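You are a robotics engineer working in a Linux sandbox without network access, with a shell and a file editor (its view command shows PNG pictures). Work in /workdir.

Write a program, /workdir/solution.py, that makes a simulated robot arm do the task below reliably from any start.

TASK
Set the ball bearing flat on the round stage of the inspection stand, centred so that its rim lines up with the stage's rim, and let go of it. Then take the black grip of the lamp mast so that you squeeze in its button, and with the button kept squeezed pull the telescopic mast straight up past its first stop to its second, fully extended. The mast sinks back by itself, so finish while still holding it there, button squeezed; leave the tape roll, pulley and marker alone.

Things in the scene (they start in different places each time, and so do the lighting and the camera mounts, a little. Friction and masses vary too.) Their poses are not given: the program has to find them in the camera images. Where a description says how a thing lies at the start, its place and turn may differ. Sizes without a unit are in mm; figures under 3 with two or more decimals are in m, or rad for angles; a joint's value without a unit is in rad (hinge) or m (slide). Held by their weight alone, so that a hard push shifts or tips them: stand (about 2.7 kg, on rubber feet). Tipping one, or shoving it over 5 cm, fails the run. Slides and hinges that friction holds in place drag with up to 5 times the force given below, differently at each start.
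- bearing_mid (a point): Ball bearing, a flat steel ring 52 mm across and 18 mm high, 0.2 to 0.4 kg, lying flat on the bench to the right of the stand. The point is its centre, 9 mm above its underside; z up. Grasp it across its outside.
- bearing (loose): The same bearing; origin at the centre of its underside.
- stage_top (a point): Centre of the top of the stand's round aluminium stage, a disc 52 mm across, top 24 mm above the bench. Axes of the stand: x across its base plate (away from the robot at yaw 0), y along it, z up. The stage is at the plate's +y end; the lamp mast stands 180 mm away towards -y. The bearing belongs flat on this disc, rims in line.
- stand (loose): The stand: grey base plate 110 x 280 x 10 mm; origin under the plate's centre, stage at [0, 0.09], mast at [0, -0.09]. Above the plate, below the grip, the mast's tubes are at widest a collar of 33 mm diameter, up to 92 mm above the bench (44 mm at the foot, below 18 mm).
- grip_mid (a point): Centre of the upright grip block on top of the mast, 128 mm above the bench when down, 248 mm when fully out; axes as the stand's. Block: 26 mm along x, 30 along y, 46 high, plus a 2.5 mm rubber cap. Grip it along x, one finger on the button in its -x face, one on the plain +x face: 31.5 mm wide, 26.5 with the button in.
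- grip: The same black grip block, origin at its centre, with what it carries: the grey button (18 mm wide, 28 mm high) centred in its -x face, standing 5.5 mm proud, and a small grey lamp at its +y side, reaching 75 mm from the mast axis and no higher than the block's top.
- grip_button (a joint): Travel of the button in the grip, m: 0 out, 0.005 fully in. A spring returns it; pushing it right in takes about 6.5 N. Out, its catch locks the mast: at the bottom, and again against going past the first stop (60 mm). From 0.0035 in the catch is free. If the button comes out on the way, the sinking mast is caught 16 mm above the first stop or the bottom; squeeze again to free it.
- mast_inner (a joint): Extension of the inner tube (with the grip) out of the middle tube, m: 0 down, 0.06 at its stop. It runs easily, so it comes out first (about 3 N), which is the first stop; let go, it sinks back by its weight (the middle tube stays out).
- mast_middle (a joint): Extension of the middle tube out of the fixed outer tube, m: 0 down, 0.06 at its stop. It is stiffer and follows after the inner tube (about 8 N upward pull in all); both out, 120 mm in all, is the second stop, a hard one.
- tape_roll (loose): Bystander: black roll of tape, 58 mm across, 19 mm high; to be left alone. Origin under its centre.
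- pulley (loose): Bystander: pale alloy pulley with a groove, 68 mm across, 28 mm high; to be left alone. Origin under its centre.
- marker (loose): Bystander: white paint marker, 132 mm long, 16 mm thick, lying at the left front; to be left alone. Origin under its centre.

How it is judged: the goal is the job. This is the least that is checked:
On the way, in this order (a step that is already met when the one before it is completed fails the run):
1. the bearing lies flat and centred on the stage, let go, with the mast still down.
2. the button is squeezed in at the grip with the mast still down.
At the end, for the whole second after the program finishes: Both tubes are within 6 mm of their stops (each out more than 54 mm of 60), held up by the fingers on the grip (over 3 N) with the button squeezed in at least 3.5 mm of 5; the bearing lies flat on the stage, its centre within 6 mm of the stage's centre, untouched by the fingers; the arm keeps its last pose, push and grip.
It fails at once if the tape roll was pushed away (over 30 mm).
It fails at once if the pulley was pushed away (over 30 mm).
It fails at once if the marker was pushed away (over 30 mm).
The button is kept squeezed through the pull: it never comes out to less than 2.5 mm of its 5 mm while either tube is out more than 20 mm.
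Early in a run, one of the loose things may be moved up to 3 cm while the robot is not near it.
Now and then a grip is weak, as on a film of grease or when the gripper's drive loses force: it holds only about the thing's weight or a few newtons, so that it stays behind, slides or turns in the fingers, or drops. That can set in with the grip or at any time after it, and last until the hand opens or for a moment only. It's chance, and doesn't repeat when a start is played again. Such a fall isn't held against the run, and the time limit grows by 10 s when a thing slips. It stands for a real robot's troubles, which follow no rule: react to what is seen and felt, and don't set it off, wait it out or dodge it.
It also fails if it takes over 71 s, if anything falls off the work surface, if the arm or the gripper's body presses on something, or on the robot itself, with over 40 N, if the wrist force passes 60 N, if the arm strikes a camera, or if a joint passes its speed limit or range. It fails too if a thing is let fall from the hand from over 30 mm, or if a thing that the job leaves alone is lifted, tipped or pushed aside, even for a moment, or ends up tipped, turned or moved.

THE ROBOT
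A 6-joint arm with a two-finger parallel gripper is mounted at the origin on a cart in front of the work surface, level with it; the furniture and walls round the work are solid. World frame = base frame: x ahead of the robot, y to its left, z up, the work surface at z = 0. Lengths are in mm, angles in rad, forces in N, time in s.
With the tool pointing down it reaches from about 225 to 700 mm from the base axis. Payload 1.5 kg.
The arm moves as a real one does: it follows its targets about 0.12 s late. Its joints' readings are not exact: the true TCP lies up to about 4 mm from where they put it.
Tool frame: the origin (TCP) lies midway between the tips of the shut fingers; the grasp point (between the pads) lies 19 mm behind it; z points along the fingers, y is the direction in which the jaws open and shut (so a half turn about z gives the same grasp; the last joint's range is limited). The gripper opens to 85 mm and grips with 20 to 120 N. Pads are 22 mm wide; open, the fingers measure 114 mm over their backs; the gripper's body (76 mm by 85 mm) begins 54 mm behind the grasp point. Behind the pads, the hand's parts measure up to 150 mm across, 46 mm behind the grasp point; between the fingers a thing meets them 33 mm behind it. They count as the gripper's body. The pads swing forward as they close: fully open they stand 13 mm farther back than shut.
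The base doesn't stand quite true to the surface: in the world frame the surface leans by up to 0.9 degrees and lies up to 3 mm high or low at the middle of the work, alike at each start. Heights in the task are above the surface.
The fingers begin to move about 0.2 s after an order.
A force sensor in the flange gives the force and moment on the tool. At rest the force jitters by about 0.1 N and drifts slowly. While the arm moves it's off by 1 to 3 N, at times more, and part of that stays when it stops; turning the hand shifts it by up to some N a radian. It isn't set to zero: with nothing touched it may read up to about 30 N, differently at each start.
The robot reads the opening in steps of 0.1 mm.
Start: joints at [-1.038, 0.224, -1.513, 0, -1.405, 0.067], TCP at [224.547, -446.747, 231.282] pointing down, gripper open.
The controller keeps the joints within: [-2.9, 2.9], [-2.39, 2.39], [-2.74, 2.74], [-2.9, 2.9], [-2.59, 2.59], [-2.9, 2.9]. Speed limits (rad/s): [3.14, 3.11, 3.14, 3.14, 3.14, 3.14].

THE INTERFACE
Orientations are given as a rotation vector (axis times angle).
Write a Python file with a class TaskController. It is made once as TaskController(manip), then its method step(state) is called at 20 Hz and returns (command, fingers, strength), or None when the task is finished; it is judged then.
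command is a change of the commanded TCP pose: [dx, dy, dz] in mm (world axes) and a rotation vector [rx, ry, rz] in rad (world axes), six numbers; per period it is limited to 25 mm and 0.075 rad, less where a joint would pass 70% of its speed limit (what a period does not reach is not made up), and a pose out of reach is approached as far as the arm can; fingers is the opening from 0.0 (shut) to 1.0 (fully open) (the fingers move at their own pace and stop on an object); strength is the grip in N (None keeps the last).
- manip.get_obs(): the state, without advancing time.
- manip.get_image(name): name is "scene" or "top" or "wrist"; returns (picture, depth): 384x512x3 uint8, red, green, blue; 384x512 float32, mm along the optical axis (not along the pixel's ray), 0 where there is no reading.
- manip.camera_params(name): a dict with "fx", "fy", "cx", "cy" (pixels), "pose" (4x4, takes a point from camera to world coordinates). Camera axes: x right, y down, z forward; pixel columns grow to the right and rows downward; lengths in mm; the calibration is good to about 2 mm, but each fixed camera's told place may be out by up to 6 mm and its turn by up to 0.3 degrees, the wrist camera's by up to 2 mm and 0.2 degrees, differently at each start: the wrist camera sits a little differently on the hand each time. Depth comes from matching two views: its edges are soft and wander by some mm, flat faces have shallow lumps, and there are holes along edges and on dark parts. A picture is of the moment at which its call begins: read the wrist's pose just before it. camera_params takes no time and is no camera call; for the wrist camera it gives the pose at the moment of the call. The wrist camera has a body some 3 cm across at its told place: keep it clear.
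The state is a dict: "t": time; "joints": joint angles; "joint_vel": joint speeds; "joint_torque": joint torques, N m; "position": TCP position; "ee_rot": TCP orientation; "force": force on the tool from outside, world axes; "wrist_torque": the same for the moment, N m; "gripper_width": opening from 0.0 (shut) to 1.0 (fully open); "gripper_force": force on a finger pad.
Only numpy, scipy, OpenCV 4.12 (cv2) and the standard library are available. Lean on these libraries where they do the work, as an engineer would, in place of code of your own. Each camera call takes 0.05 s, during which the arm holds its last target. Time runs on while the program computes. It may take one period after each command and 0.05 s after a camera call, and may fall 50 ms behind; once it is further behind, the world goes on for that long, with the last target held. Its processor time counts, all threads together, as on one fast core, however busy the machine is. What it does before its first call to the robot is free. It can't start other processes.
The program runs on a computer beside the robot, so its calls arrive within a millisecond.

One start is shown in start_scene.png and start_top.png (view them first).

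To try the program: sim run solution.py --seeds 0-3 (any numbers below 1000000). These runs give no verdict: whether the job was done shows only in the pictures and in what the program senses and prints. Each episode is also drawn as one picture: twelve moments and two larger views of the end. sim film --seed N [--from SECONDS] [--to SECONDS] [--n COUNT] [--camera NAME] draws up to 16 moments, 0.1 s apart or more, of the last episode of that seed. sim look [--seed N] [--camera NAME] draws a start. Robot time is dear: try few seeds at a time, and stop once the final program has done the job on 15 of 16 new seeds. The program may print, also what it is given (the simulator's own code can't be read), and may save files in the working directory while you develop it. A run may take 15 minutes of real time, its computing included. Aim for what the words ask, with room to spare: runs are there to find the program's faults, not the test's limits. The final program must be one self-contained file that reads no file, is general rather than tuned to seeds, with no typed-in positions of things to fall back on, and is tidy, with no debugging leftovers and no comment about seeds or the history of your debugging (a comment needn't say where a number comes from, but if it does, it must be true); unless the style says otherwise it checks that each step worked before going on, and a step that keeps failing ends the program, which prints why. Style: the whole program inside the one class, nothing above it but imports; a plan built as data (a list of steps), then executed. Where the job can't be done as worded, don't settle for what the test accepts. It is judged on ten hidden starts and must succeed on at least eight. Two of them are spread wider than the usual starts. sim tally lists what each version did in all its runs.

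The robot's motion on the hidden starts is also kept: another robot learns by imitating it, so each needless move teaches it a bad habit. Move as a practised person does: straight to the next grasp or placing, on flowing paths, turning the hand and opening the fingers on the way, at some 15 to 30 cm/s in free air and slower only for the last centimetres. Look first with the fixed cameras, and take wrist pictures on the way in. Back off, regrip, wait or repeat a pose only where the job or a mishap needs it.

View /workdir/start_scene.png

View /workdir/start_top.png

```bash
cd /workdir; ls -la; sim --help; sim run --help; sim film --help; sim look --help; sim tally; nproc; python3 -c "import cv2, scipy, numpy; print(cv2.__version__, scipy.__version__, numpy.__version__)"; python3 -c "import matplotlib"
```

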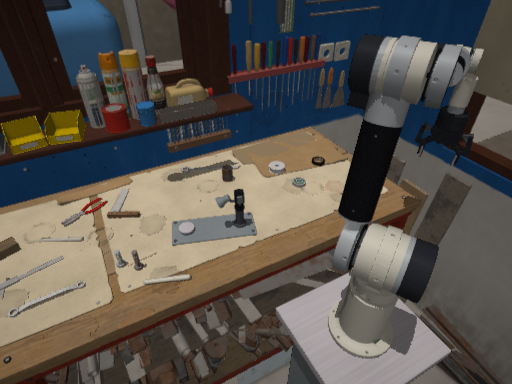

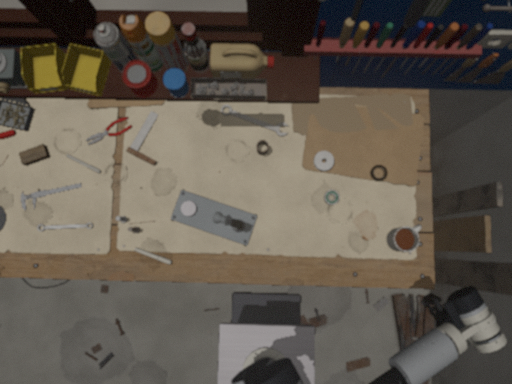

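```text
total 572
drwxr-xr-x  3 agent agent   4096 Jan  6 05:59 .
drwxr-xr-x 23 root  root    4096 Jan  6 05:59 ..
drwxr-xr-x  2 agent agent   4096 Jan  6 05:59 pics
-rw-r--r--  1 agent agent 281557 Jan  1  1970 start_scene.png
-rw-r--r--  1 agent agent 289729 Jan  1  1970 start_top.png
usage: sim [-h] {run,look,film,tally} ...

positional arguments:
  {run,look,film,tally}

options:
  -h, --help            show this help message and exit
usage: sim run [-h] [--seeds SEEDS] [--film] program

positional arguments:
  program

options:
  -h, --help     show this help message and exit
  --seeds SEEDS
  --film
usage: sim film [-h] [--seed SEED] [--from START] [--to STOP] [--n N]
                [--camera CAMERA]

options:
  -h, --help       show this help message and exit
  --seed SEED
  --from START
  --to STOP
  --n N
  --camera CAMERA
usage: sim look [-h] [--seed SEED] [--camera CAMERA]

options:
  -h, --help       show this help message and exit
  --seed SEED
  --camera CAMERA
no runs yet
4
4.12.0 1.16.1 2.3.5
Traceback (most recent call last):
  File "<string>", line 1, in <module>
    import matplotlib
ModuleNotFoundError: No module named 'matplotlib'
```

```bash
cd /workdir; mkdir -p data; cat > probe.py <<'E'
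import numpy as np, pickle, glob
class TaskController:
    def __init__(s,m):
        s.m=m
    def step(s,st):
        d={'st':st}
        for n in ('scene','top','wrist'):
            p=s.m.camera_params(n); d[n]=(s.m.get_image(n),p)
        k=len(glob.glob('/workdir/data/s*.pkl'))
        import os,time
        pickle.dump(d,open('/workdir/data/s%d_%d.pkl'%(k,int(abs(d['top'][1]['pose'][0][3])*1000)),'wb'))
        np.set_printoptions(precision=3,suppress=True)
        print(st)
        for n in ('scene','top','wrist'): print(n,d[n][1])
        return None
E
time sim run probe.py --seeds 0-5; ls data pics; sim look --seed 1 --camera wrist
```

```text
seed 0: ran (1.45 s)
  peaks (forces smoothed over 0.04 s; joint_speed as a share of its limit): {'wrist_N': 0.03, 'joint_speed': 0.0}
  printed:
    {'t': 0.0, 'joints': array([-1.038,  0.224, -1.514,  0.   , -1.405,  0.067]), 'joint_vel': array([ 0.001,  0.   , -0.001,  0.   ,  0.001,  0.001]), 'joint_torque': array([  0.025, -18.006,  12.759,  -0.577,   0.04 ,   0.002]), 'position': array([ 224.435, -446.495,  230.722]), 'ee_rot': array([-2.674,  1.648,  0.002]), 'force': array([ 3.122,  5.513, -9.203]), 'wrist_torque': array([ 0.173, -0.019,  0.049]), 'gripper_force': 0.0, 'gripper_width': 0.9997072599531617}
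    scene {'fx': 332.03021424435957, 'fy': 332.03021424435957, 'cx': 250.34968469261875, 'cy': 189.20577261385372, 'pose': array([[  -0.489,   -0.533,    0.69 , -277.813],
           [  -0.872,    0.323,   -0.368,  430.3  ],
           [  -0.027,   -0.782,   -0.623,  818.228],
           [   0.   ,    0.   ,    0.   ,    1.   ]])}
    top {'fx': 419.8174878365285, 'fy': 419.8174878365285, 'cx': 258.17806531669345, 'cy': 199.12124489508426, 'pose': array([[   0.003,   -0.995,    0.097,  424.07 ],
           [  -1.   ,   -0.002,    0.008,   27.098],
           [  -0.008,   -0.097,   -0.995, 1411.492],
           [   0.   ,    0.   ,    0.   ,    1.   ]])}
    wrist {'fx': 288.21693828824954, 'fy': 288.21693828824954, 'cx': 255.91286947318716, 'cy': 189.95145509963353, 'pose': array([[  -0.893,   -0.433,   -0.119,  246.545],
           [  -0.449,    0.862,    0.236, -509.913],
           [   0.   ,    0.264,   -0.965,  372.503],
           [   0.   ,    0.   ,    0.   ,    1.   ]])}
seed 1: ran (1.45 s)
  peaks (forces smoothed over 0.04 s; joint_speed as a share of its limit): {'wrist_N': 0.03, 'joint_speed': 0.0}
  printed:
    {'t': 0.0, 'joints': array([-1.038,  0.224, -1.514,  0.   , -1.405,  0.067]), 'joint_vel': array([ 0.   ,  0.   , -0.001,  0.   ,  0.002,  0.001]), 'joint_torque': array([  0.026, -18.013,  12.762,  -0.576,   0.046,   0.005]), 'position': array([ 224.435, -446.492,  230.715]), 'ee_rot': array([-2.674,  1.648,  0.002]), 'force': array([ 0.686, -5.604, -2.383]), 'wrist_torque': array([ 0.025,  0.013, -0.   ]), 'gripper_force': 0.0, 'gripper_width': 0.9997072599531617}
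    scene {'fx': 332.03021424435957, 'fy': 332.03021424435957, 'cx': 250.34968469261875, 'cy': 189.20577261385372, 'pose': array([[  -0.453,   -0.549,    0.703, -261.615],
           [  -0.891,    0.287,   -0.351,  448.659],
           [  -0.009,   -0.785,   -0.619,  820.916],
           [   0.   ,    0.   ,    0.   ,    1.   ]])}
    top {'fx': 419.8174878365285, 'fy': 419.8174878365285, 'cx': 258.17806531669345, 'cy': 199.12124489508426, 'pose': array([[  -0.019,   -0.997,    0.073,  423.802],
           [  -1.   ,    0.02 ,    0.003,   16.451],
           [  -0.004,   -0.073,   -0.997, 1406.908],
           [   0.   ,    0.   ,    0.   ,    1.   ]])}
    wrist {'fx': 288.21693828824954, 'fy': 288.21693828824954, 'cx': 255.91286947318716, 'cy': 189.95145509963353, 'pose': array([[  -0.893,   -0.433,   -0.119,  246.546],
           [  -0.449,    0.862,    0.236, -509.913],
           [   0.   ,    0.264,   -0.965,  372.502],
           [   0.   ,    0.   ,    0.   ,    1.   ]])}
seed 2: ran (1.45 s)
  peaks (forces smoothed over 0.04 s; joint_speed as a share of its limit): {'wrist_N': 0.03, 'joint_speed': 0.0}
  printed:
    {'t': 0.0, 'joints': array([-1.038,  0.224, -1.514,  0.   , -1.405,  0.067]), 'joint_vel': array([ 0.   ,  0.   , -0.   ,  0.001,  0.002,  0.   ]), 'joint_torque': array([  0.025, -18.017,  12.759,  -0.577,   0.041,  -0.004]), 'position': array([ 224.44 , -446.489,  230.717]), 'ee_rot': array([-2.674,  1.648,  0.002]), 'force': array([-0.238, -1.849, -7.991]), 'wrist_torque': array([ 0.059, -0.114,  0.027]), 'gripper_force': 0.0, 'gripper_width': 0.9997072599531617}
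    scene {'fx': 332.03021424435957, 'fy': 332.03021424435957, 'cx': 250.34968469261875, 'cy': 189.20577261385372, 'pose': array([[  -0.462,   -0.552,    0.694, -282.393],
           [  -0.887,    0.291,   -0.359,  429.917],
           [  -0.004,   -0.781,   -0.624,  826.863],
           [   0.   ,    0.   ,    0.   ,    1.   ]])}
    top {'fx': 419.8174878365285, 'fy': 419.8174878365285, 'cx': 258.17806531669345, 'cy': 199.12124489508426, 'pose': array([[  -0.029,   -0.995,    0.094,  410.357],
           [  -0.999,    0.031,    0.012,    8.648],
           [  -0.015,   -0.094,   -0.995, 1435.836],
           [   0.   ,    0.   ,    0.   ,    1.   ]])}
    wrist {'fx': 288.21693828824954, 'fy': 288.21693828824954, 'cx': 255.91286947318716, 'cy': 189.95145509963353, 'pose': array([[  -0.893,   -0.433,   -0.119,  246.548],
           [  -0.449,    0.862,    0.236, -509.913],
           [   0.   ,    0.264,   -0.965,  372.5  ],
           [   0.   ,    0.   ,    0.   ,    1.   ]])}
seed 3: ran (1.45 s)
  peaks (forces smoothed over 0.04 s; joint_speed as a share of its limit): {'wrist_N': 0.03, 'joint_speed': 0.0}
  printed:
    {'t': 0.0, 'joints': array([-1.038,  0.224, -1.514,  0.   , -1.405,  0.067]), 'joint_vel': array([ 0.   ,  0.001, -0.001,  0.001,  0.001,  0.   ]), 'joint_torque': array([  0.021, -18.025,  12.758,  -0.571,   0.043,  -0.001]), 'position': array([ 224.438, -446.492,  230.715]), 'ee_rot': array([-2.674,  1.648,  0.002]), 'force': array([2.708, 0.224, 0.713]), 'wrist_torque': array([-0.014, -0.034,  0.031]), 'gripper_force': 0.0, 'gripper_width': 0.9997072599531617}
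    scene {'fx': 332.03021424435957, 'fy': 332.03021424435957, 'cx': 250.34968469261875, 'cy': 189.20577261385372, 'pose': array([[  -0.438,   -0.564,    0.7  , -272.798],
           [  -0.899,    0.261,   -0.352,  441.552],
           [   0.016,   -0.784,   -0.621,  831.145],
           [   0.   ,    0.   ,    0.   ,    1.   ]])}
    top {'fx': 419.8174878365285, 'fy': 419.8174878365285, 'cx': 258.17806531669345, 'cy': 199.12124489508426, 'pose': array([[  -0.013,   -0.997,    0.08 ,  425.557],
           [  -1.   ,    0.014,    0.012,    8.271],
           [  -0.013,   -0.08 ,   -0.997, 1430.6  ],
           [   0.   ,    0.   ,    0.   ,    1.   ]])}
    wrist {'fx': 288.21693828824954, 'fy': 288.21693828824954, 'cx': 255.91286947318716, 'cy': 189.95145509963353, 'pose': array([[  -0.893,   -0.433,   -0.119,  246.546],
           [  -0.449,    0.862,    0.236, -509.914],
           [   0.   ,    0.264,   -0.965,  372.502],
           [   0.   ,    0.   ,    0.   ,    1.   ]])}
seed 4: ran (1.45 s)
  peaks (forces smoothed over 0.04 s; joint_speed as a share of its limit): {'wrist_N': 0.03, 'joint_speed': 0.0}
  printed:
    {'t': 0.0, 'joints': array([-1.038,  0.224, -1.514,  0.   , -1.405,  0.067]), 'joint_vel': array([ 0.   ,  0.   , -0.001,  0.   ,  0.001,  0.001]), 'joint_torque': array([  0.025, -18.021,  12.758,  -0.575,   0.036,  -0.003]), 'position': array([ 224.439, -446.491,  230.716]), 'ee_rot': array([-2.674,  1.648,  0.002]), 'force': array([-7.007, -0.8  , -1.996]), 'wrist_torque': array([-0.033,  0.19 ,  0.061]), 'gripper_force': 0.0, 'gripper_width': 0.9997072599531617}
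    scene {'fx': 332.03021424435957, 'fy': 332.03021424435957, 'cx': 250.34968469261875, 'cy': 189.20577261385372, 'pose': array([[  -0.467,   -0.558,    0.686, -266.197],
           [  -0.884,    0.293,   -0.363,  452.251],
           [   0.002,   -0.776,   -0.631,  842.653],
           [   0.   ,    0.   ,    0.   ,    1.   ]])}
    top {'fx': 419.8174878365285, 'fy': 419.8174878365285, 'cx': 258.17806531669345, 'cy': 199.12124489508426, 'pose': array([[  -0.033,   -0.995,    0.099,  425.958],
           [  -0.999,    0.033,    0.001,   14.691],
           [  -0.004,   -0.099,   -0.995, 1403.467],
           [   0.   ,    0.   ,    0.   ,    1.   ]])}
    wrist {'fx': 288.21693828824954, 'fy': 288.21693828824954, 'cx': 255.91286947318716, 'cy': 189.95145509963353, 'pose': array([[  -0.893,   -0.433,   -0.119,  246.546],
           [  -0.449,    0.862,    0.236, -509.913],
           [   0.   ,    0.264,   -0.965,  372.502],
           [   0.   ,    0.   ,    0.   ,    1.   ]])}
seed 5: ran (1.45 s)
  peaks (forces smoothed over 0.04 s; joint_speed as a share of its limit): {'wrist_N': 0.03, 'joint_speed': 0.0}
  printed:
    {'t': 0.0, 'joints': array([-1.038,  0.224, -1.514,  0.   , -1.405,  0.067]), 'joint_vel': array([ 0.   ,  0.001, -0.001, -0.   ,  0.002,  0.001]), 'joint_torque': array([  0.025, -18.03 ,  12.753,  -0.573,   0.035,   0.002]), 'position': array([ 224.436, -446.493,  230.719]), 'ee_rot': array([-2.674,  1.648,  0.002]), 'force': array([ 1.059, -6.411, -1.327]), 'wrist_torque': array([-0.458, -0.045, -0.164]), 'gripper_force': 0.0, 'gripper_width': 0.9997072599531617}
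    scene {'fx': 332.03021424435957, 'fy': 332.03021424435957, 'cx': 250.34968469261875, 'cy': 189.20577261385372, 'pose': array([[  -0.461,   -0.526,    0.715, -270.897],
           [  -0.888,    0.285,   -0.362,  457.947],
           [  -0.014,   -0.802,   -0.598,  819.694],
           [   0.   ,    0.   ,    0.   ,    1.   ]])}
    top {'fx': 419.8174878365285, 'fy': 419.8174878365285, 'cx': 258.17806531669345, 'cy': 199.12124489508426, 'pose': array([[  -0.02 ,   -0.994,    0.105,  400.673],
           [  -1.   ,    0.021,    0.006,   14.585],
           [  -0.008,   -0.105,   -0.994, 1433.725],
           [   0.   ,    0.   ,    0.   ,    1.   ]])}
    wrist {'fx': 288.21693828824954, 'fy': 288.21693828824954, 'cx': 255.91286947318716, 'cy': 189.95145509963353, 'pose': array([[  -0.893,   -0.433,   -0.119,  246.548],
           [  -0.449,    0.862,    0.236, -509.913],
           [   0.   ,    0.264,   -0.965,  372.501],
           [   0.   ,    0.   ,    0.   ,    1.   ]])}
6 run
data:
s0_425557.pkl
s1_410357.pkl
s2_424069.pkl
s3_423801.pkl
s4_400673.pkl
s5_425958.pkl

pics:
picture: /workdir/pics/look_1.png

real	0m11.486s
user	0m0.019s
sys	0m0.008s
```

```bash
cd /workdir; cat > viz.py <<'E'
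import numpy as np, pickle, glob, cv2
def cloud(dep,p):
    v,u=np.indices(dep.shape)
    P=np.stack([(u-p['cx'])/p['fx']*dep,(v-p['cy'])/p['fy']*dep,dep],-1)
    T=np.array(p['pose']); return P@T[:3,:3].T+T[:3,3]
def hv(z,ok,lo=-10,hi=50):
    c=cv2.applyColorMap(np.clip((z-lo)/(hi-lo)*255,0,255).astype(np.uint8),cv2.COLORMAP_TURBO); c[~ok]=0; return c
if __name__=='__main__':
  for cam,sl,s in (('top',np.s_[110:290,120:420],2.6),('scene',np.s_[140:300,120:370],3)):
    rows=[]
    for f in sorted(glob.glob('data/s*.pkl')):
        d=pickle.load(open(f,'rb')); (im,dep),p=d[cam]
        W=cloud(dep,p)
        rows.append(cv2.resize(np.hstack([im[sl][...,::-1],hv(W[...,2],dep>0)[sl]]),None,fx=s,fy=s,interpolation=cv2.INTER_NEAREST))
    cv2.imwrite(f'pics/{cam}_a.png',np.vstack(rows[:3]));cv2.imwrite(f'pics/{cam}_b.png',np.vstack(rows[3:6]))
E
python3 viz.py
```

View /workdir/pics/top_a.png

View /workdir/pics/top_b.png

View /workdir/pics/scene_a.png

View /workdir/pics/look_1.png

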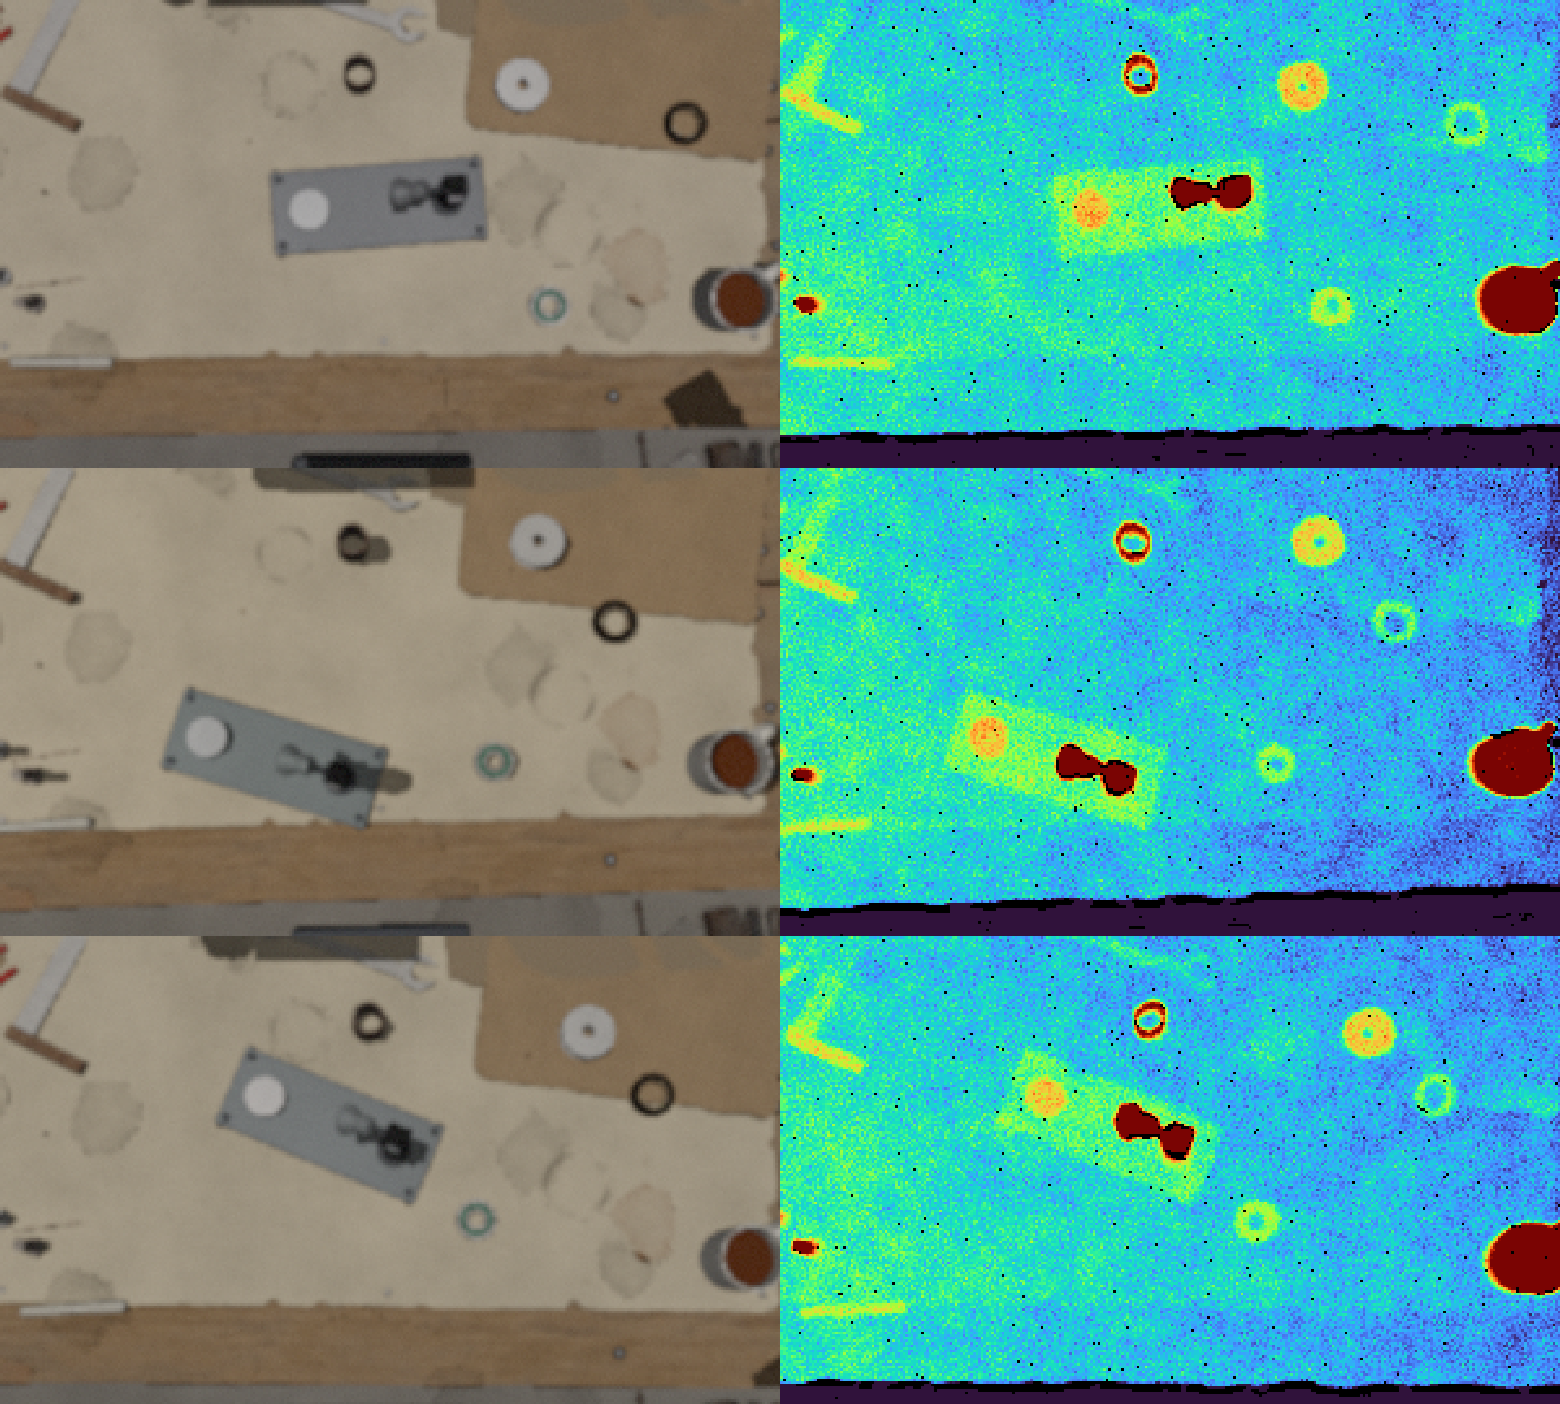

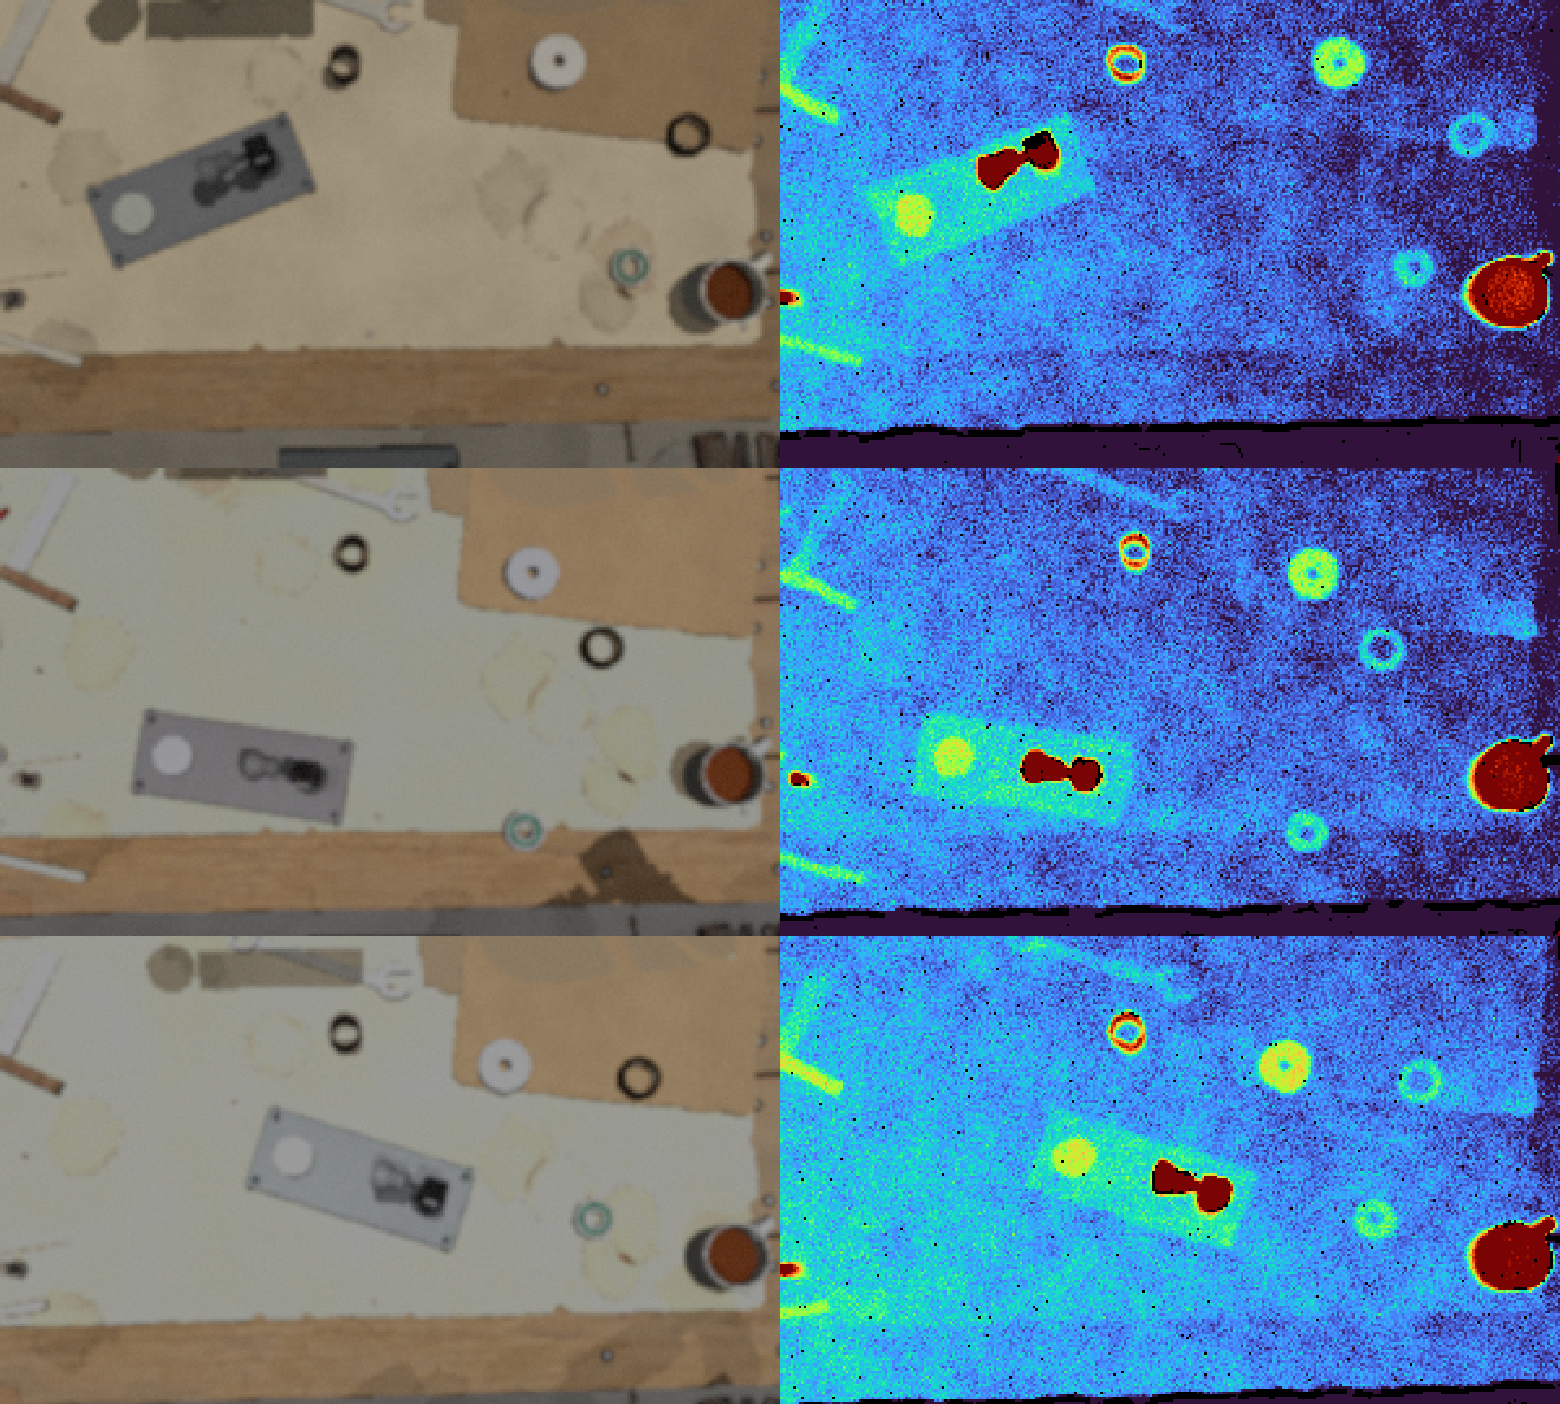

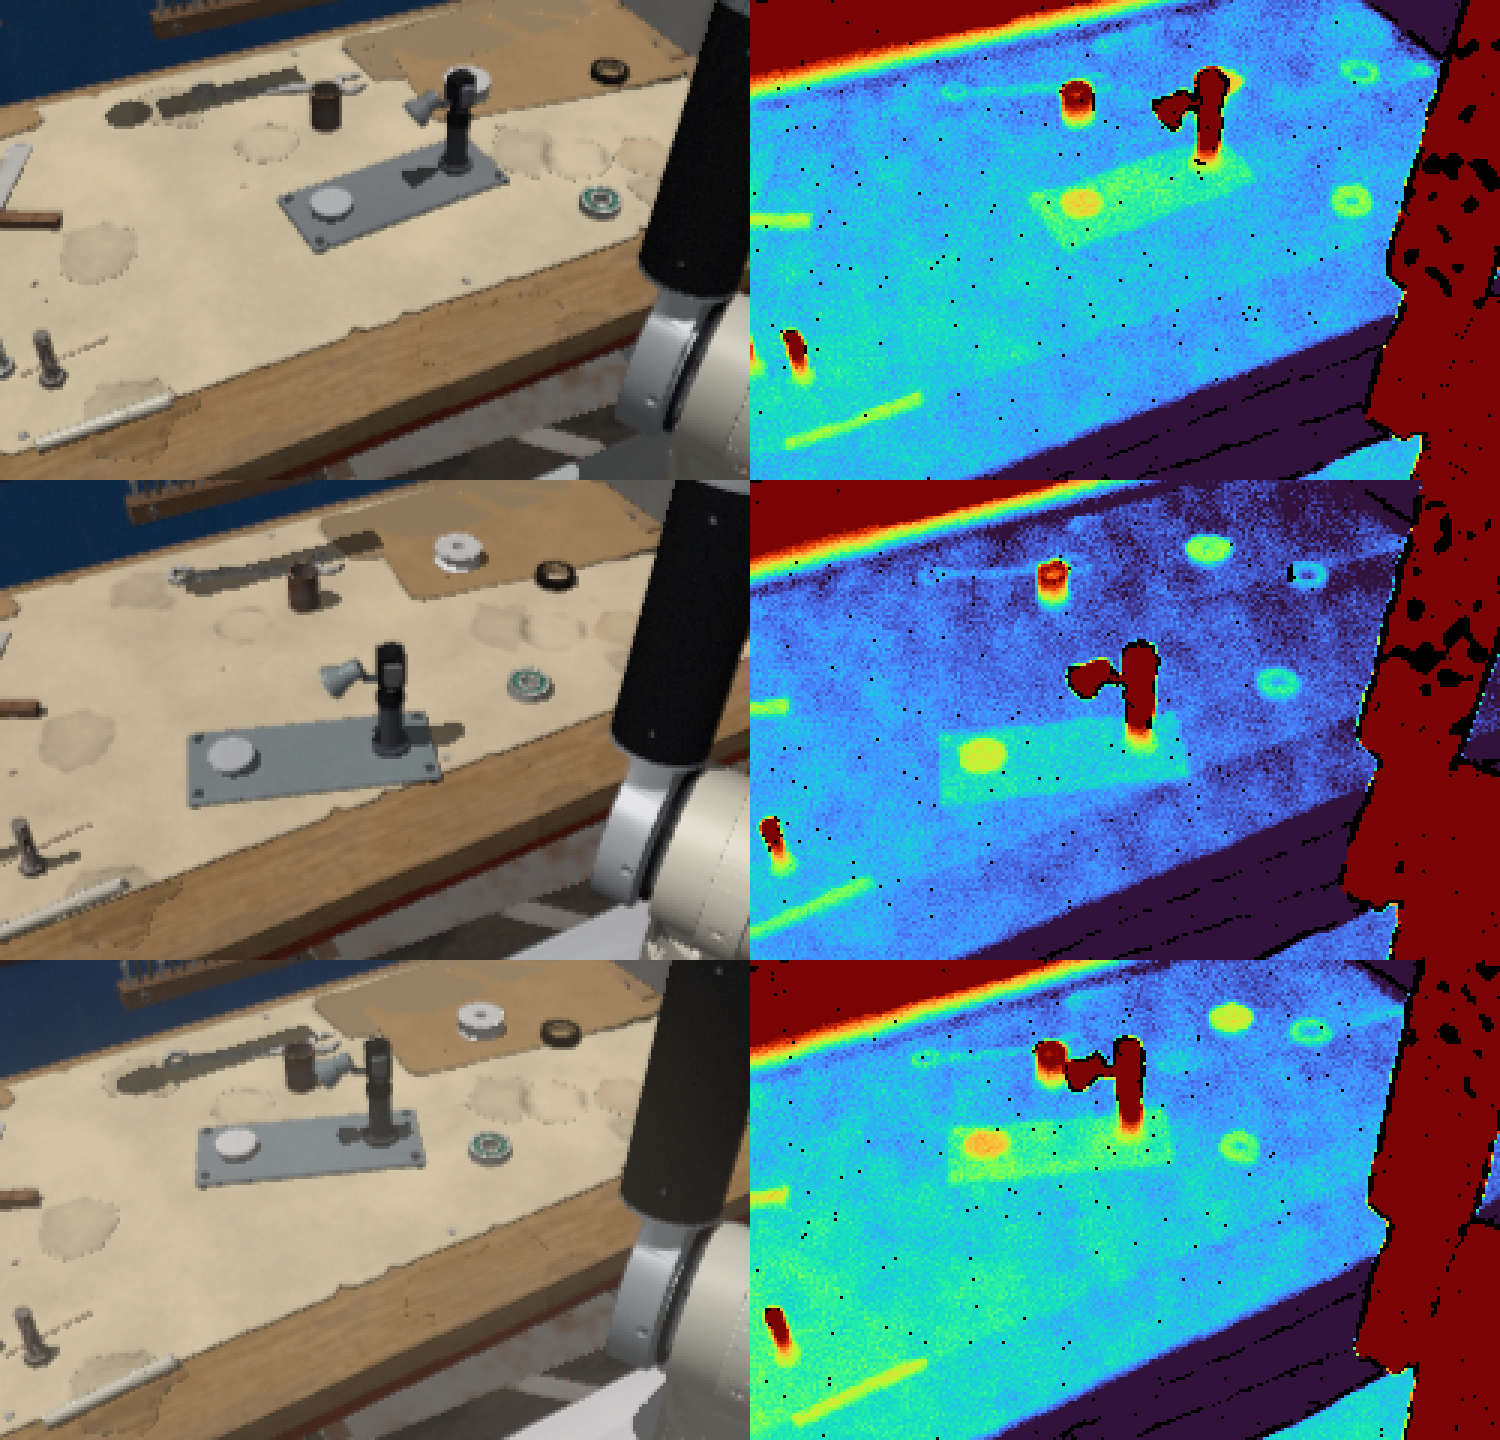

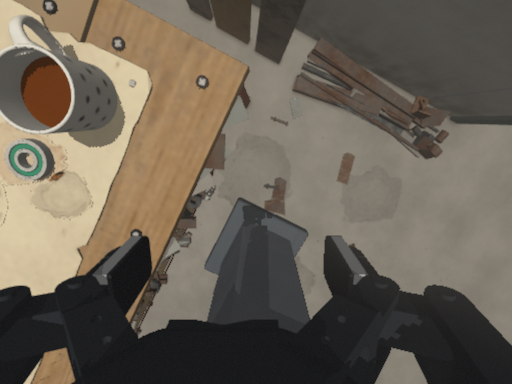

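```bash
cd /workdir; cat > t1.py <<'E'
import numpy as np, pickle, glob, cv2
from viz import *
from scipy.spatial.transform import Rotation as Ro
np.set_printoptions(precision=4,suppress=True)
rows=[]
for f in sorted(glob.glob('data/s*.pkl')):
    d=pickle.load(open(f,'rb'))
    for cam in('top','scene'):
        (im,dep),p=d[cam]; W=cloud(dep,p)[dep>0]
        Q=W[(W[:,0]>250)&(W[:,0]<720)&(abs(W[:,1])<450)&(abs(W[:,2])<30)]
        A=np.c_[Q[:,0]-450,Q[:,1],np.ones(len(Q))];k=np.ones(len(Q),bool)
        for t in(12,8,5,5):
            c=np.linalg.lstsq(A[k],Q[k,2],rcond=None)[0];k=abs(A@c-Q[:,2])<t
        print(f,cam,c,np.std((A@c-Q[:,2])[k]))
    (im,dep),p=d['wrist']
    R=Ro.from_rotvec(d['st']['ee_rot']).as_matrix();T=np.array(p['pose'])
    print(R.T@(T[:3,3]-d['st']['position']))
    W=cloud(dep,p)
    rows.append(np.hstack([im[...,::-1],hv(W[...,2],dep>0,-10,120),hv(dep,dep>0,50,200)]))
cv2.imwrite('pics/w.png',np.vstack(rows[2:4]))
d=pickle.load(open(f,'rb'));(im,dep),p=d['top'];W=cloud(dep,p)
cv2.imwrite('pics/t.png',np.hstack([cv2.resize(hv(W[...,2],dep>0,-20,200),None,fx=2,fy=2),cv2.resize(d['scene'][0][0][20:212,384:,::-1],None,fx=4,fy=4,interpolation=cv2.INTER_CUBIC)]))
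print(W[283,250],W[290,250],W[100,350],W[240,405],W[200,430])
E
python3 t1.py
```

View /workdir/pics/w.png

View /workdir/pics/t.png

```text
data/s0_425557.pkl top [0.0001 0.0052 8.2292] 2.5496995018284134
data/s0_425557.pkl scene [0.0047 0.0065 3.9933] 2.084657248078258
[  66.4177    8.727  -141.8706]
data/s1_410357.pkl top [0.0036 0.011  5.9241] 2.530382240044064
data/s1_410357.pkl scene [ 0.0026  0.0143 -2.7616] 2.1107802475919972
[  66.4189    8.7276 -141.8672]
data/s2_424069.pkl top [0.0025 0.0104 6.9227] 2.520141239410855
data/s2_424069.pkl scene [0.0002 0.0135 5.2569] 2.1290586294781684
[  66.4166    8.7242 -141.864 ]
data/s3_423801.pkl top [ 0.0017  0.0135 -1.981 ] 2.5272539583453497
data/s3_423801.pkl scene [ 0.0051  0.0141 -0.2561] 2.1909585149877056
[  66.4178    8.7242 -141.8698]
data/s4_400673.pkl top [-0.0016  0.0093 -1.1678] 2.545745012543812
data/s4_400673.pkl scene [0.0006 0.0085 6.7991] 2.1036447959672344
[  66.4186    8.7249 -141.8648]
data/s5_425958.pkl top [-0.0012  0.0088  2.949 ] 2.5217929883046715
data/s5_425958.pkl scene [-0.      0.0093  5.9941] 2.1648422036125368
[  66.4167    8.7268 -141.8693]
[289.7753  51.8474   3.0536] [ 169.8417   75.7426 -855.053 ] [ 898.9159 -311.5332   -3.0877] [ 413.9727 -448.6008   54.1436] [ 425.9582   14.6909 1403.467 ]
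```

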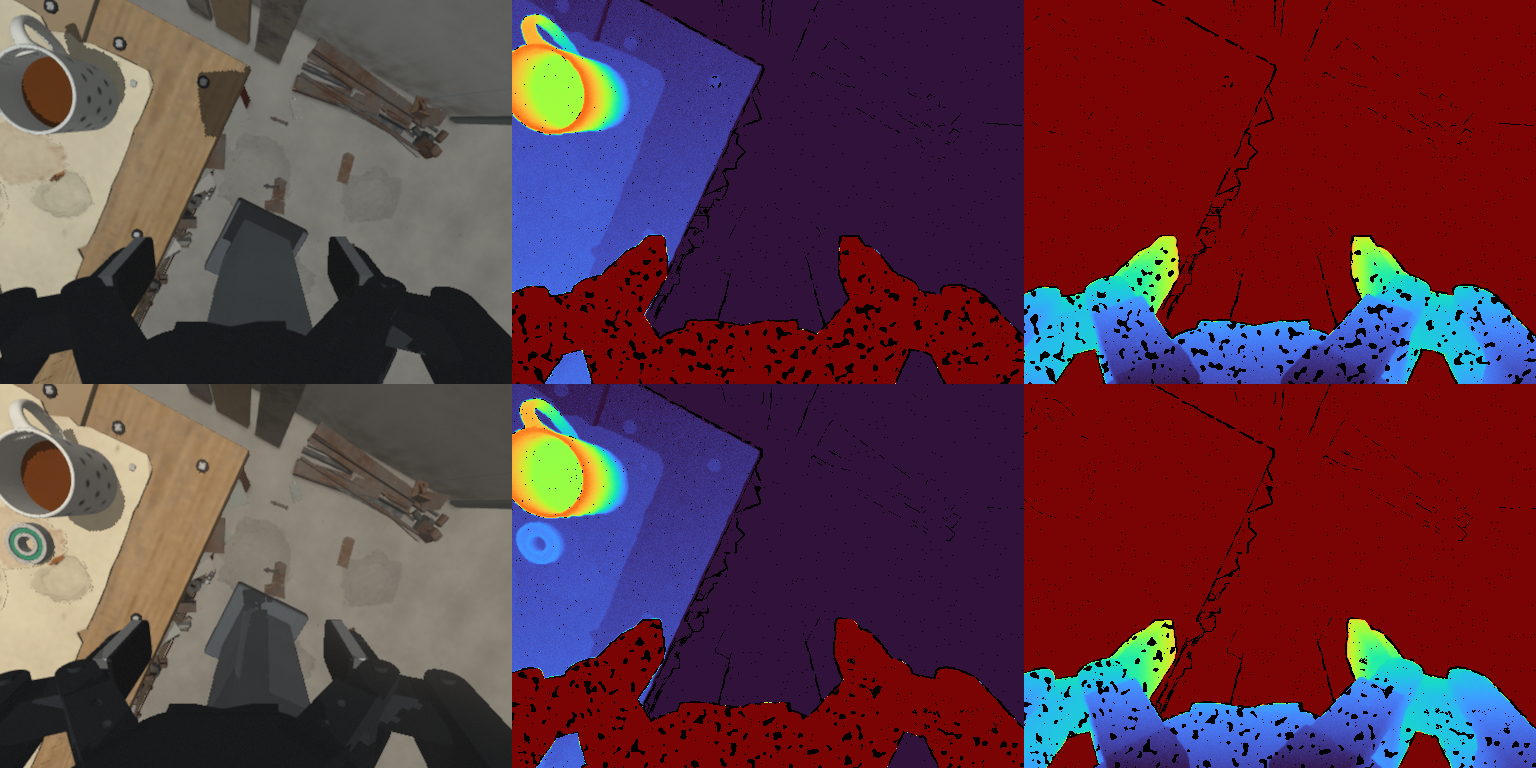

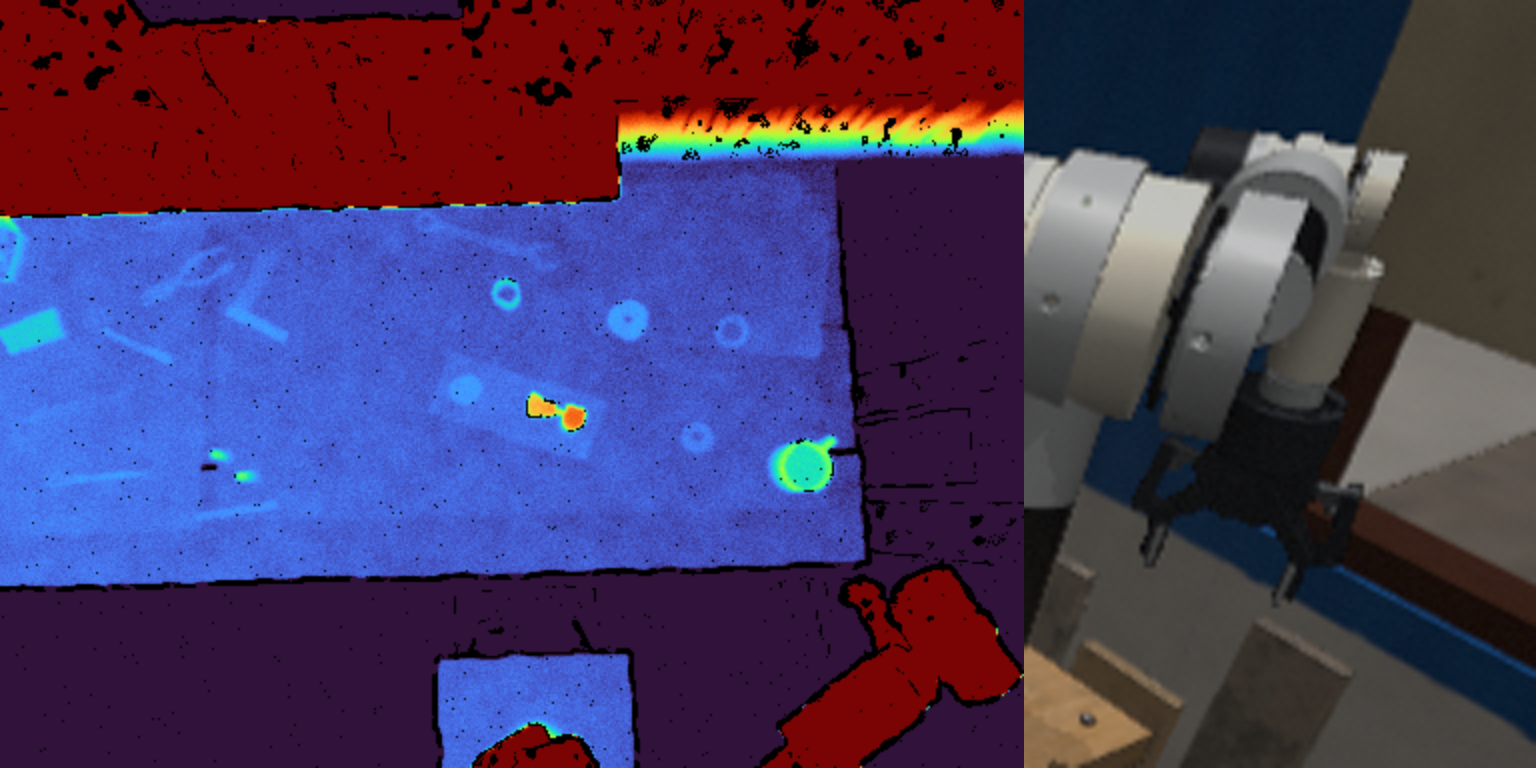

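```bash
cd /workdir; cat > draft.py <<'E'
import cv2
import numpy as np
from scipy.spatial import cKDTree
from scipy.spatial.transform import Rotation


class TaskController:
    DT = 0.05
    CELL = 4.0
    AREA = np.array([[140.0, -620.0], [780.0, 500.0]])

    def __init__(self, manip):
        cv2.setNumThreads(1)
        self.manip = manip
        self.plane = np.zeros(3)
        self.opening, self.strength = 1.0, 50.0
        self.run = self.execute()
        self.target = None

    def step(self, state):
        self.state = state
        if self.target is None:
            self.target = (np.array(state["position"], float), Rotation.from_rotvec(state["ee_rot"]))
            x = self.target[1].as_matrix()[:, 0]
            self.pose = np.r_[self.target[0], np.arctan2(x[1], x[0])]
        try:
            next(self.run)
        except StopIteration:
            return None
        rot = self.tool_rotation(self.pose[3])
        command = np.r_[self.pose[:3] - self.target[0], (rot * self.target[1].inv()).as_rotvec()]
        self.target = (self.pose[:3].copy(), rot)
        return command, self.opening, self.strength

    def tool_rotation(self, yaw):
        return Rotation.from_euler("xz", [np.pi, yaw])

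    def picture(self, name):
        cam = self.manip.camera_params(name)
        rgb, depth = self.manip.get_image(name)
        v, u = np.indices(depth.shape, dtype=np.float32)
        rays = np.stack([(u - cam["cx"]) / cam["fx"], (v - cam["cy"]) / cam["fy"], np.ones_like(u)], -1)
        pose = np.asarray(cam["pose"], np.float32)
        ok = depth > 0
        return (rays[ok] * depth[ok, None]) @ pose[:3, :3].T + pose[:3, 3], rgb[ok]

    def fit_plane(self, pts):
        pts = pts[(np.abs(pts[:, 2]) < 30) & (pts[:, 0] > 200)]
        pts = pts[:: max(1, len(pts) // 4000)]
        A = np.c_[pts[:, :2], np.ones(len(pts))]
        keep = np.ones(len(pts), bool)
        for tol in (10, 6, 4, 4):
            plane = np.linalg.lstsq(A[keep], pts[keep, 2], rcond=None)[0]
            keep = np.abs(A @ plane - pts[:, 2]) < tol
        return plane

    def maps(self, name):
        pts, rgb = self.picture(name)
        ij = np.floor((pts[:, :2] - self.AREA[0]) / self.CELL).astype(int)
        shape = ((self.AREA[1] - self.AREA[0]) / self.CELL).astype(int)
        ok = ((ij >= 0) & (ij < shape)).all(1) & (pts[:, 2] > -40) & (pts[:, 2] < 185)
        pts, rgb, ij = pts[ok], rgb[ok].astype(np.float32), ij[ok]
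        plane = self.fit_plane(pts)
        h = pts[:, 2] - pts[:, :2] @ plane[:2] - plane[2]
        cell = np.ravel_multi_index(ij.T, shape)
        tot = lambda w: np.bincount(cell, w, shape.prod()).reshape(shape).astype(np.float32)
        n = tot(None)
        green = np.clip((rgb[:, 1] - rgb[:, 0]) / (rgb.sum(1) + 30) * 3, 0, 0.2)
        return plane, n, tot(np.clip(h, -5, 40)), tot(green), np.c_[pts[:, :2], h]

    def xy(self, ij):
        return self.AREA[0] + (np.array(ij) + 0.5) * self.CELL

    def survey(self):
        self.plane, n, hs, gs, pts = self.maps("top")
        blur = lambda a: cv2.GaussianBlur(a, (0, 0), 0.7)
        w = blur(n)
        H = blur(hs) / (w + 1e-3)
        G = blur(gs) / (w + 1e-3)
        seen = (w > 0.1).astype(np.float32)
        corr = lambda a, k: cv2.filter2D(a, -1, k.astype(np.float32), borderType=cv2.BORDER_CONSTANT)
        gx, gy = np.mgrid[-42:43, -42:43] * self.CELL
        best = (-1e18,)
        for yaw in np.radians(np.arange(-180, 180, 6)):
            x, y = gx * np.cos(yaw) + gy * np.sin(yaw), gy * np.cos(yaw) - gx * np.sin(yaw)
            T = 10.0 * ((np.abs(x) < 55) & (np.abs(y) < 140))
            T[np.hypot(x, y - 90) < 26] = 24
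            T[(np.abs(x) < 15) & (y > -105) & (y < -15)] = 40
            zone = (np.abs(x) < 75) & (np.abs(y) < 160)
            K = (T - T[zone].mean()) * zone
            K /= np.linalg.norm(K)
            s = corr(H, K) / np.sqrt(np.maximum(corr(H * H, zone) - corr(H, zone) ** 2 / zone.sum(), 1e4))
            ij = np.unravel_index(s.argmax(), s.shape)
            best = max(best, (s[ij], yaw, ij))
        self.stand = np.r_[self.xy(best[2]), best[1]]
        r = np.hypot(*np.mgrid[-10:11, -10:11]) * self.CELL
        T = 18.0 * ((r > 10) & (r < 26)); zone = r < 36
        K = (T - T[zone].mean()) * zone; K /= np.linalg.norm(K)
        s = corr(H, K) / np.sqrt(np.maximum(corr(H * H, zone) - corr(H, zone) ** 2 / zone.sum(), 3e3))
        T = 1.0 * ((r > 13) & (r < 22)); K = T / T.sum() - (zone & (r > 26)) / (zone & (r > 26)).sum()
        g = corr(G, K)
        sc = s + 4 * g
        ij = np.unravel_index(sc.argmax(), s.shape)
        self.bearing = self.xy(ij)
        s2 = sc.copy(); cv2.circle(s2, (int(ij[1]), int(ij[0])), 8, 0, -1); j2 = np.unravel_index(s2.argmax(), s.shape)
        print("stand", self.stand.round(2), round(best[0], 2), "bearing", self.bearing, s[ij], g[ij], '2nd', self.xy(j2), s[j2], g[j2])
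        self.H, self.G = H, G

    def move(self, pts, speed=200):
        pts = np.vstack([self.pose, pts])
        for a, b in zip(pts[:-1], pts[1:]):
            n = int(max(np.linalg.norm((b - a)[:3]) / speed, abs(b[3] - a[3]) / 0.8) * 1.5 / self.DT) + 2
            for i in range(1, n + 1):
                u = i / n
                self.pose = a + (b - a) * (3 * u * u - 2 * u ** 3)
                yield
                if i % 4 == 0:
                    self.manip.get_image("wrist")

    def wait(self, n):
        for _ in range(n):
            yield
        self.manip.get_image("wrist")

    def centroid(self, xy, lo, hi, r):
        pts, _ = self.picture("wrist")
        pl = self.fit_plane(pts)
        h = pts[:, 2] - pts[:, :2] @ pl[:2] - pl[2]
        for rr in (r + 15, r + 5):
            k = (h > lo) & (h < hi) & (np.linalg.norm(pts[:, :2] - xy, axis=1) < rr)
            xy = (np.percentile(pts[k, :2], 2, axis=0) + np.percentile(pts[k, :2], 98, axis=0)) / 2
        z = xy @ pl[:2] + pl[2]
        print('t', self.state['t'], "centroid", xy, z, np.median(h[k]), pl, k.sum())
        return xy, z

    def execute(self):
        self.survey()
        yield
        yaw = self.stand[2] - np.pi / 2
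        yield from self.move([[*self.bearing, 150, -1.4]])
        yield from self.wait(6)
        b, z = self.centroid(self.bearing, 13, 25, 26)
        yield from self.move([[*b, z + 2, -1.4]], 120)
        yield from self.wait(4)
        self.opening = 0.0
        yield from self.wait(20)
        ey = np.array([-np.sin(self.stand[2]), np.cos(self.stand[2])])
        s, g = self.stand[:2] + 90 * ey, self.stand[:2] - 90 * ey
        yield from self.move([[*b, 200, -1.4], [*s, 200, yaw + 0.5]])
        yield from self.wait(6)
        s, z = self.centroid(s, 20, 30, 26)
        yield from self.move([[*s, z + 32, yaw + 0.5]], 120)
        yield from self.wait(6)
        f0 = self.state["force"][2]
        for i in range(50):
            self.pose[2] -= 0.25
            yield
            if self.state["force"][2] - f0 > 5:
                break
        yield from self.wait(6)
        self.opening = 0.85
        yield from self.wait(12)
        yield from self.move([[*s, 190, yaw], [*g, 190, yaw]])
        yield from self.wait(6)
        g, z = self.centroid(g, 149, 160, 16)
        yield from self.move([[*g, z + 112, yaw]], 100)
        yield from self.wait(6)
        self.opening = 0.0
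        yield from self.wait(24)
        yield from self.move([[*g, z + 112 + 115, yaw]], 60)
        for i in range(14):
            self.pose[2] += 0.5
            yield
        yield from self.wait(10)
E
cat > t2.py <<'E'
import pickle,glob,time,numpy as np,cv2
from draft import TaskController
from viz import hv
class M:
    def __init__(s,d): s.d=d
    def camera_params(s,n): return s.d[n][1]
    def get_image(s,n): return s.d[n][0]
for f in sorted(glob.glob('data/s*.pkl')):
    c=TaskController(M(pickle.load(open(f,'rb'))));t=time.time();c.survey();print(time.time()-t)
E
python3 t2.py
cat > mkdev.py <<'E'
"""wrap a program so that states, commands and pictures are recorded"""
import sys
src=open(sys.argv[1]).read()
src+='''

import pickle as _p, time as _t
_Base=TaskController
class _Proxy:
    def __init__(s,m): s.m=m; s.pics=[]; s.key=int(abs(m.camera_params('top')['pose'][0][3])*1000)
    def get_obs(s): return s.m.get_obs()
    def camera_params(s,n): return s.m.camera_params(n)
    def get_image(s,n):
        st=s.m.get_obs(); p=s.m.camera_params(n); r=s.m.get_image(n); s.pics.append((n,st,p,r)); return r
class TaskController(_Base):
    def __init__(s,m):
        s._px=_Proxy(m); s._log=[]; _Base.__init__(s,s._px)
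    def _dump(s):
        _p.dump((s._log,s._px.pics),open('/workdir/data/r%d.pkl'%s._px.key,'wb')); print('log',s._px.key)
    def step(s,st):
        t=_t.process_time()
        try: r=_Base.step(s,st)
        except Exception: s._dump(); raise
        s._log.append((st,s.pose.copy(),s.opening,_t.process_time()-t))
        if r is None: s._dump()
        return r
'''
open('dev.py','w').write(src)
E
```

```text
stand [ 5.78e+02 -2.00e+00  1.00e-01] 0.85 bearing [ 442. -218.] 0.8390817503793774 0.073531255 2nd [746.  22.] 0.7834183960225759 -6.2648297e-19
0.4553711414337158
stand [ 4.74e+02  1.42e+02 -3.10e-01] 0.87 bearing [ 458. -146.] 0.8651825869653768 0.088228256 2nd [754.  30.] 0.8438038297325553 4.867275e-19
0.4324636459350586
stand [ 6.22e+02  7.80e+01 -3.10e-01] 0.82 bearing [ 494. -110.] 0.8507881276952556 0.08899148 2nd [754.  26.] 0.7985329845346927 -7.0453904e-19
0.42993998527526855
stand [5.9e+02 2.3e+02 3.1e-01] 0.76 bearing [ 478. -326.] 0.7489369661398777 0.09038529 2nd [746.  38.] 0.8220641448820528 7.7854306e-19
0.4317193031311035
stand [ 4.70e+02  1.82e+02 -2.10e-01] 0.85 bearing [ 378. -186.] 0.7979149519656598 0.12200793 2nd [750.  26.] 0.7490195262947754 -0.0015514907
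0.43293190002441406
stand [ 5.58e+02  1.40e+01 -3.10e-01] 0.84 bearing [ 490. -282.] 0.8264654091093891 0.10849445 2nd [742.  26.] 0.8151414368087871 -0.0016824355
0.43044424057006836
```

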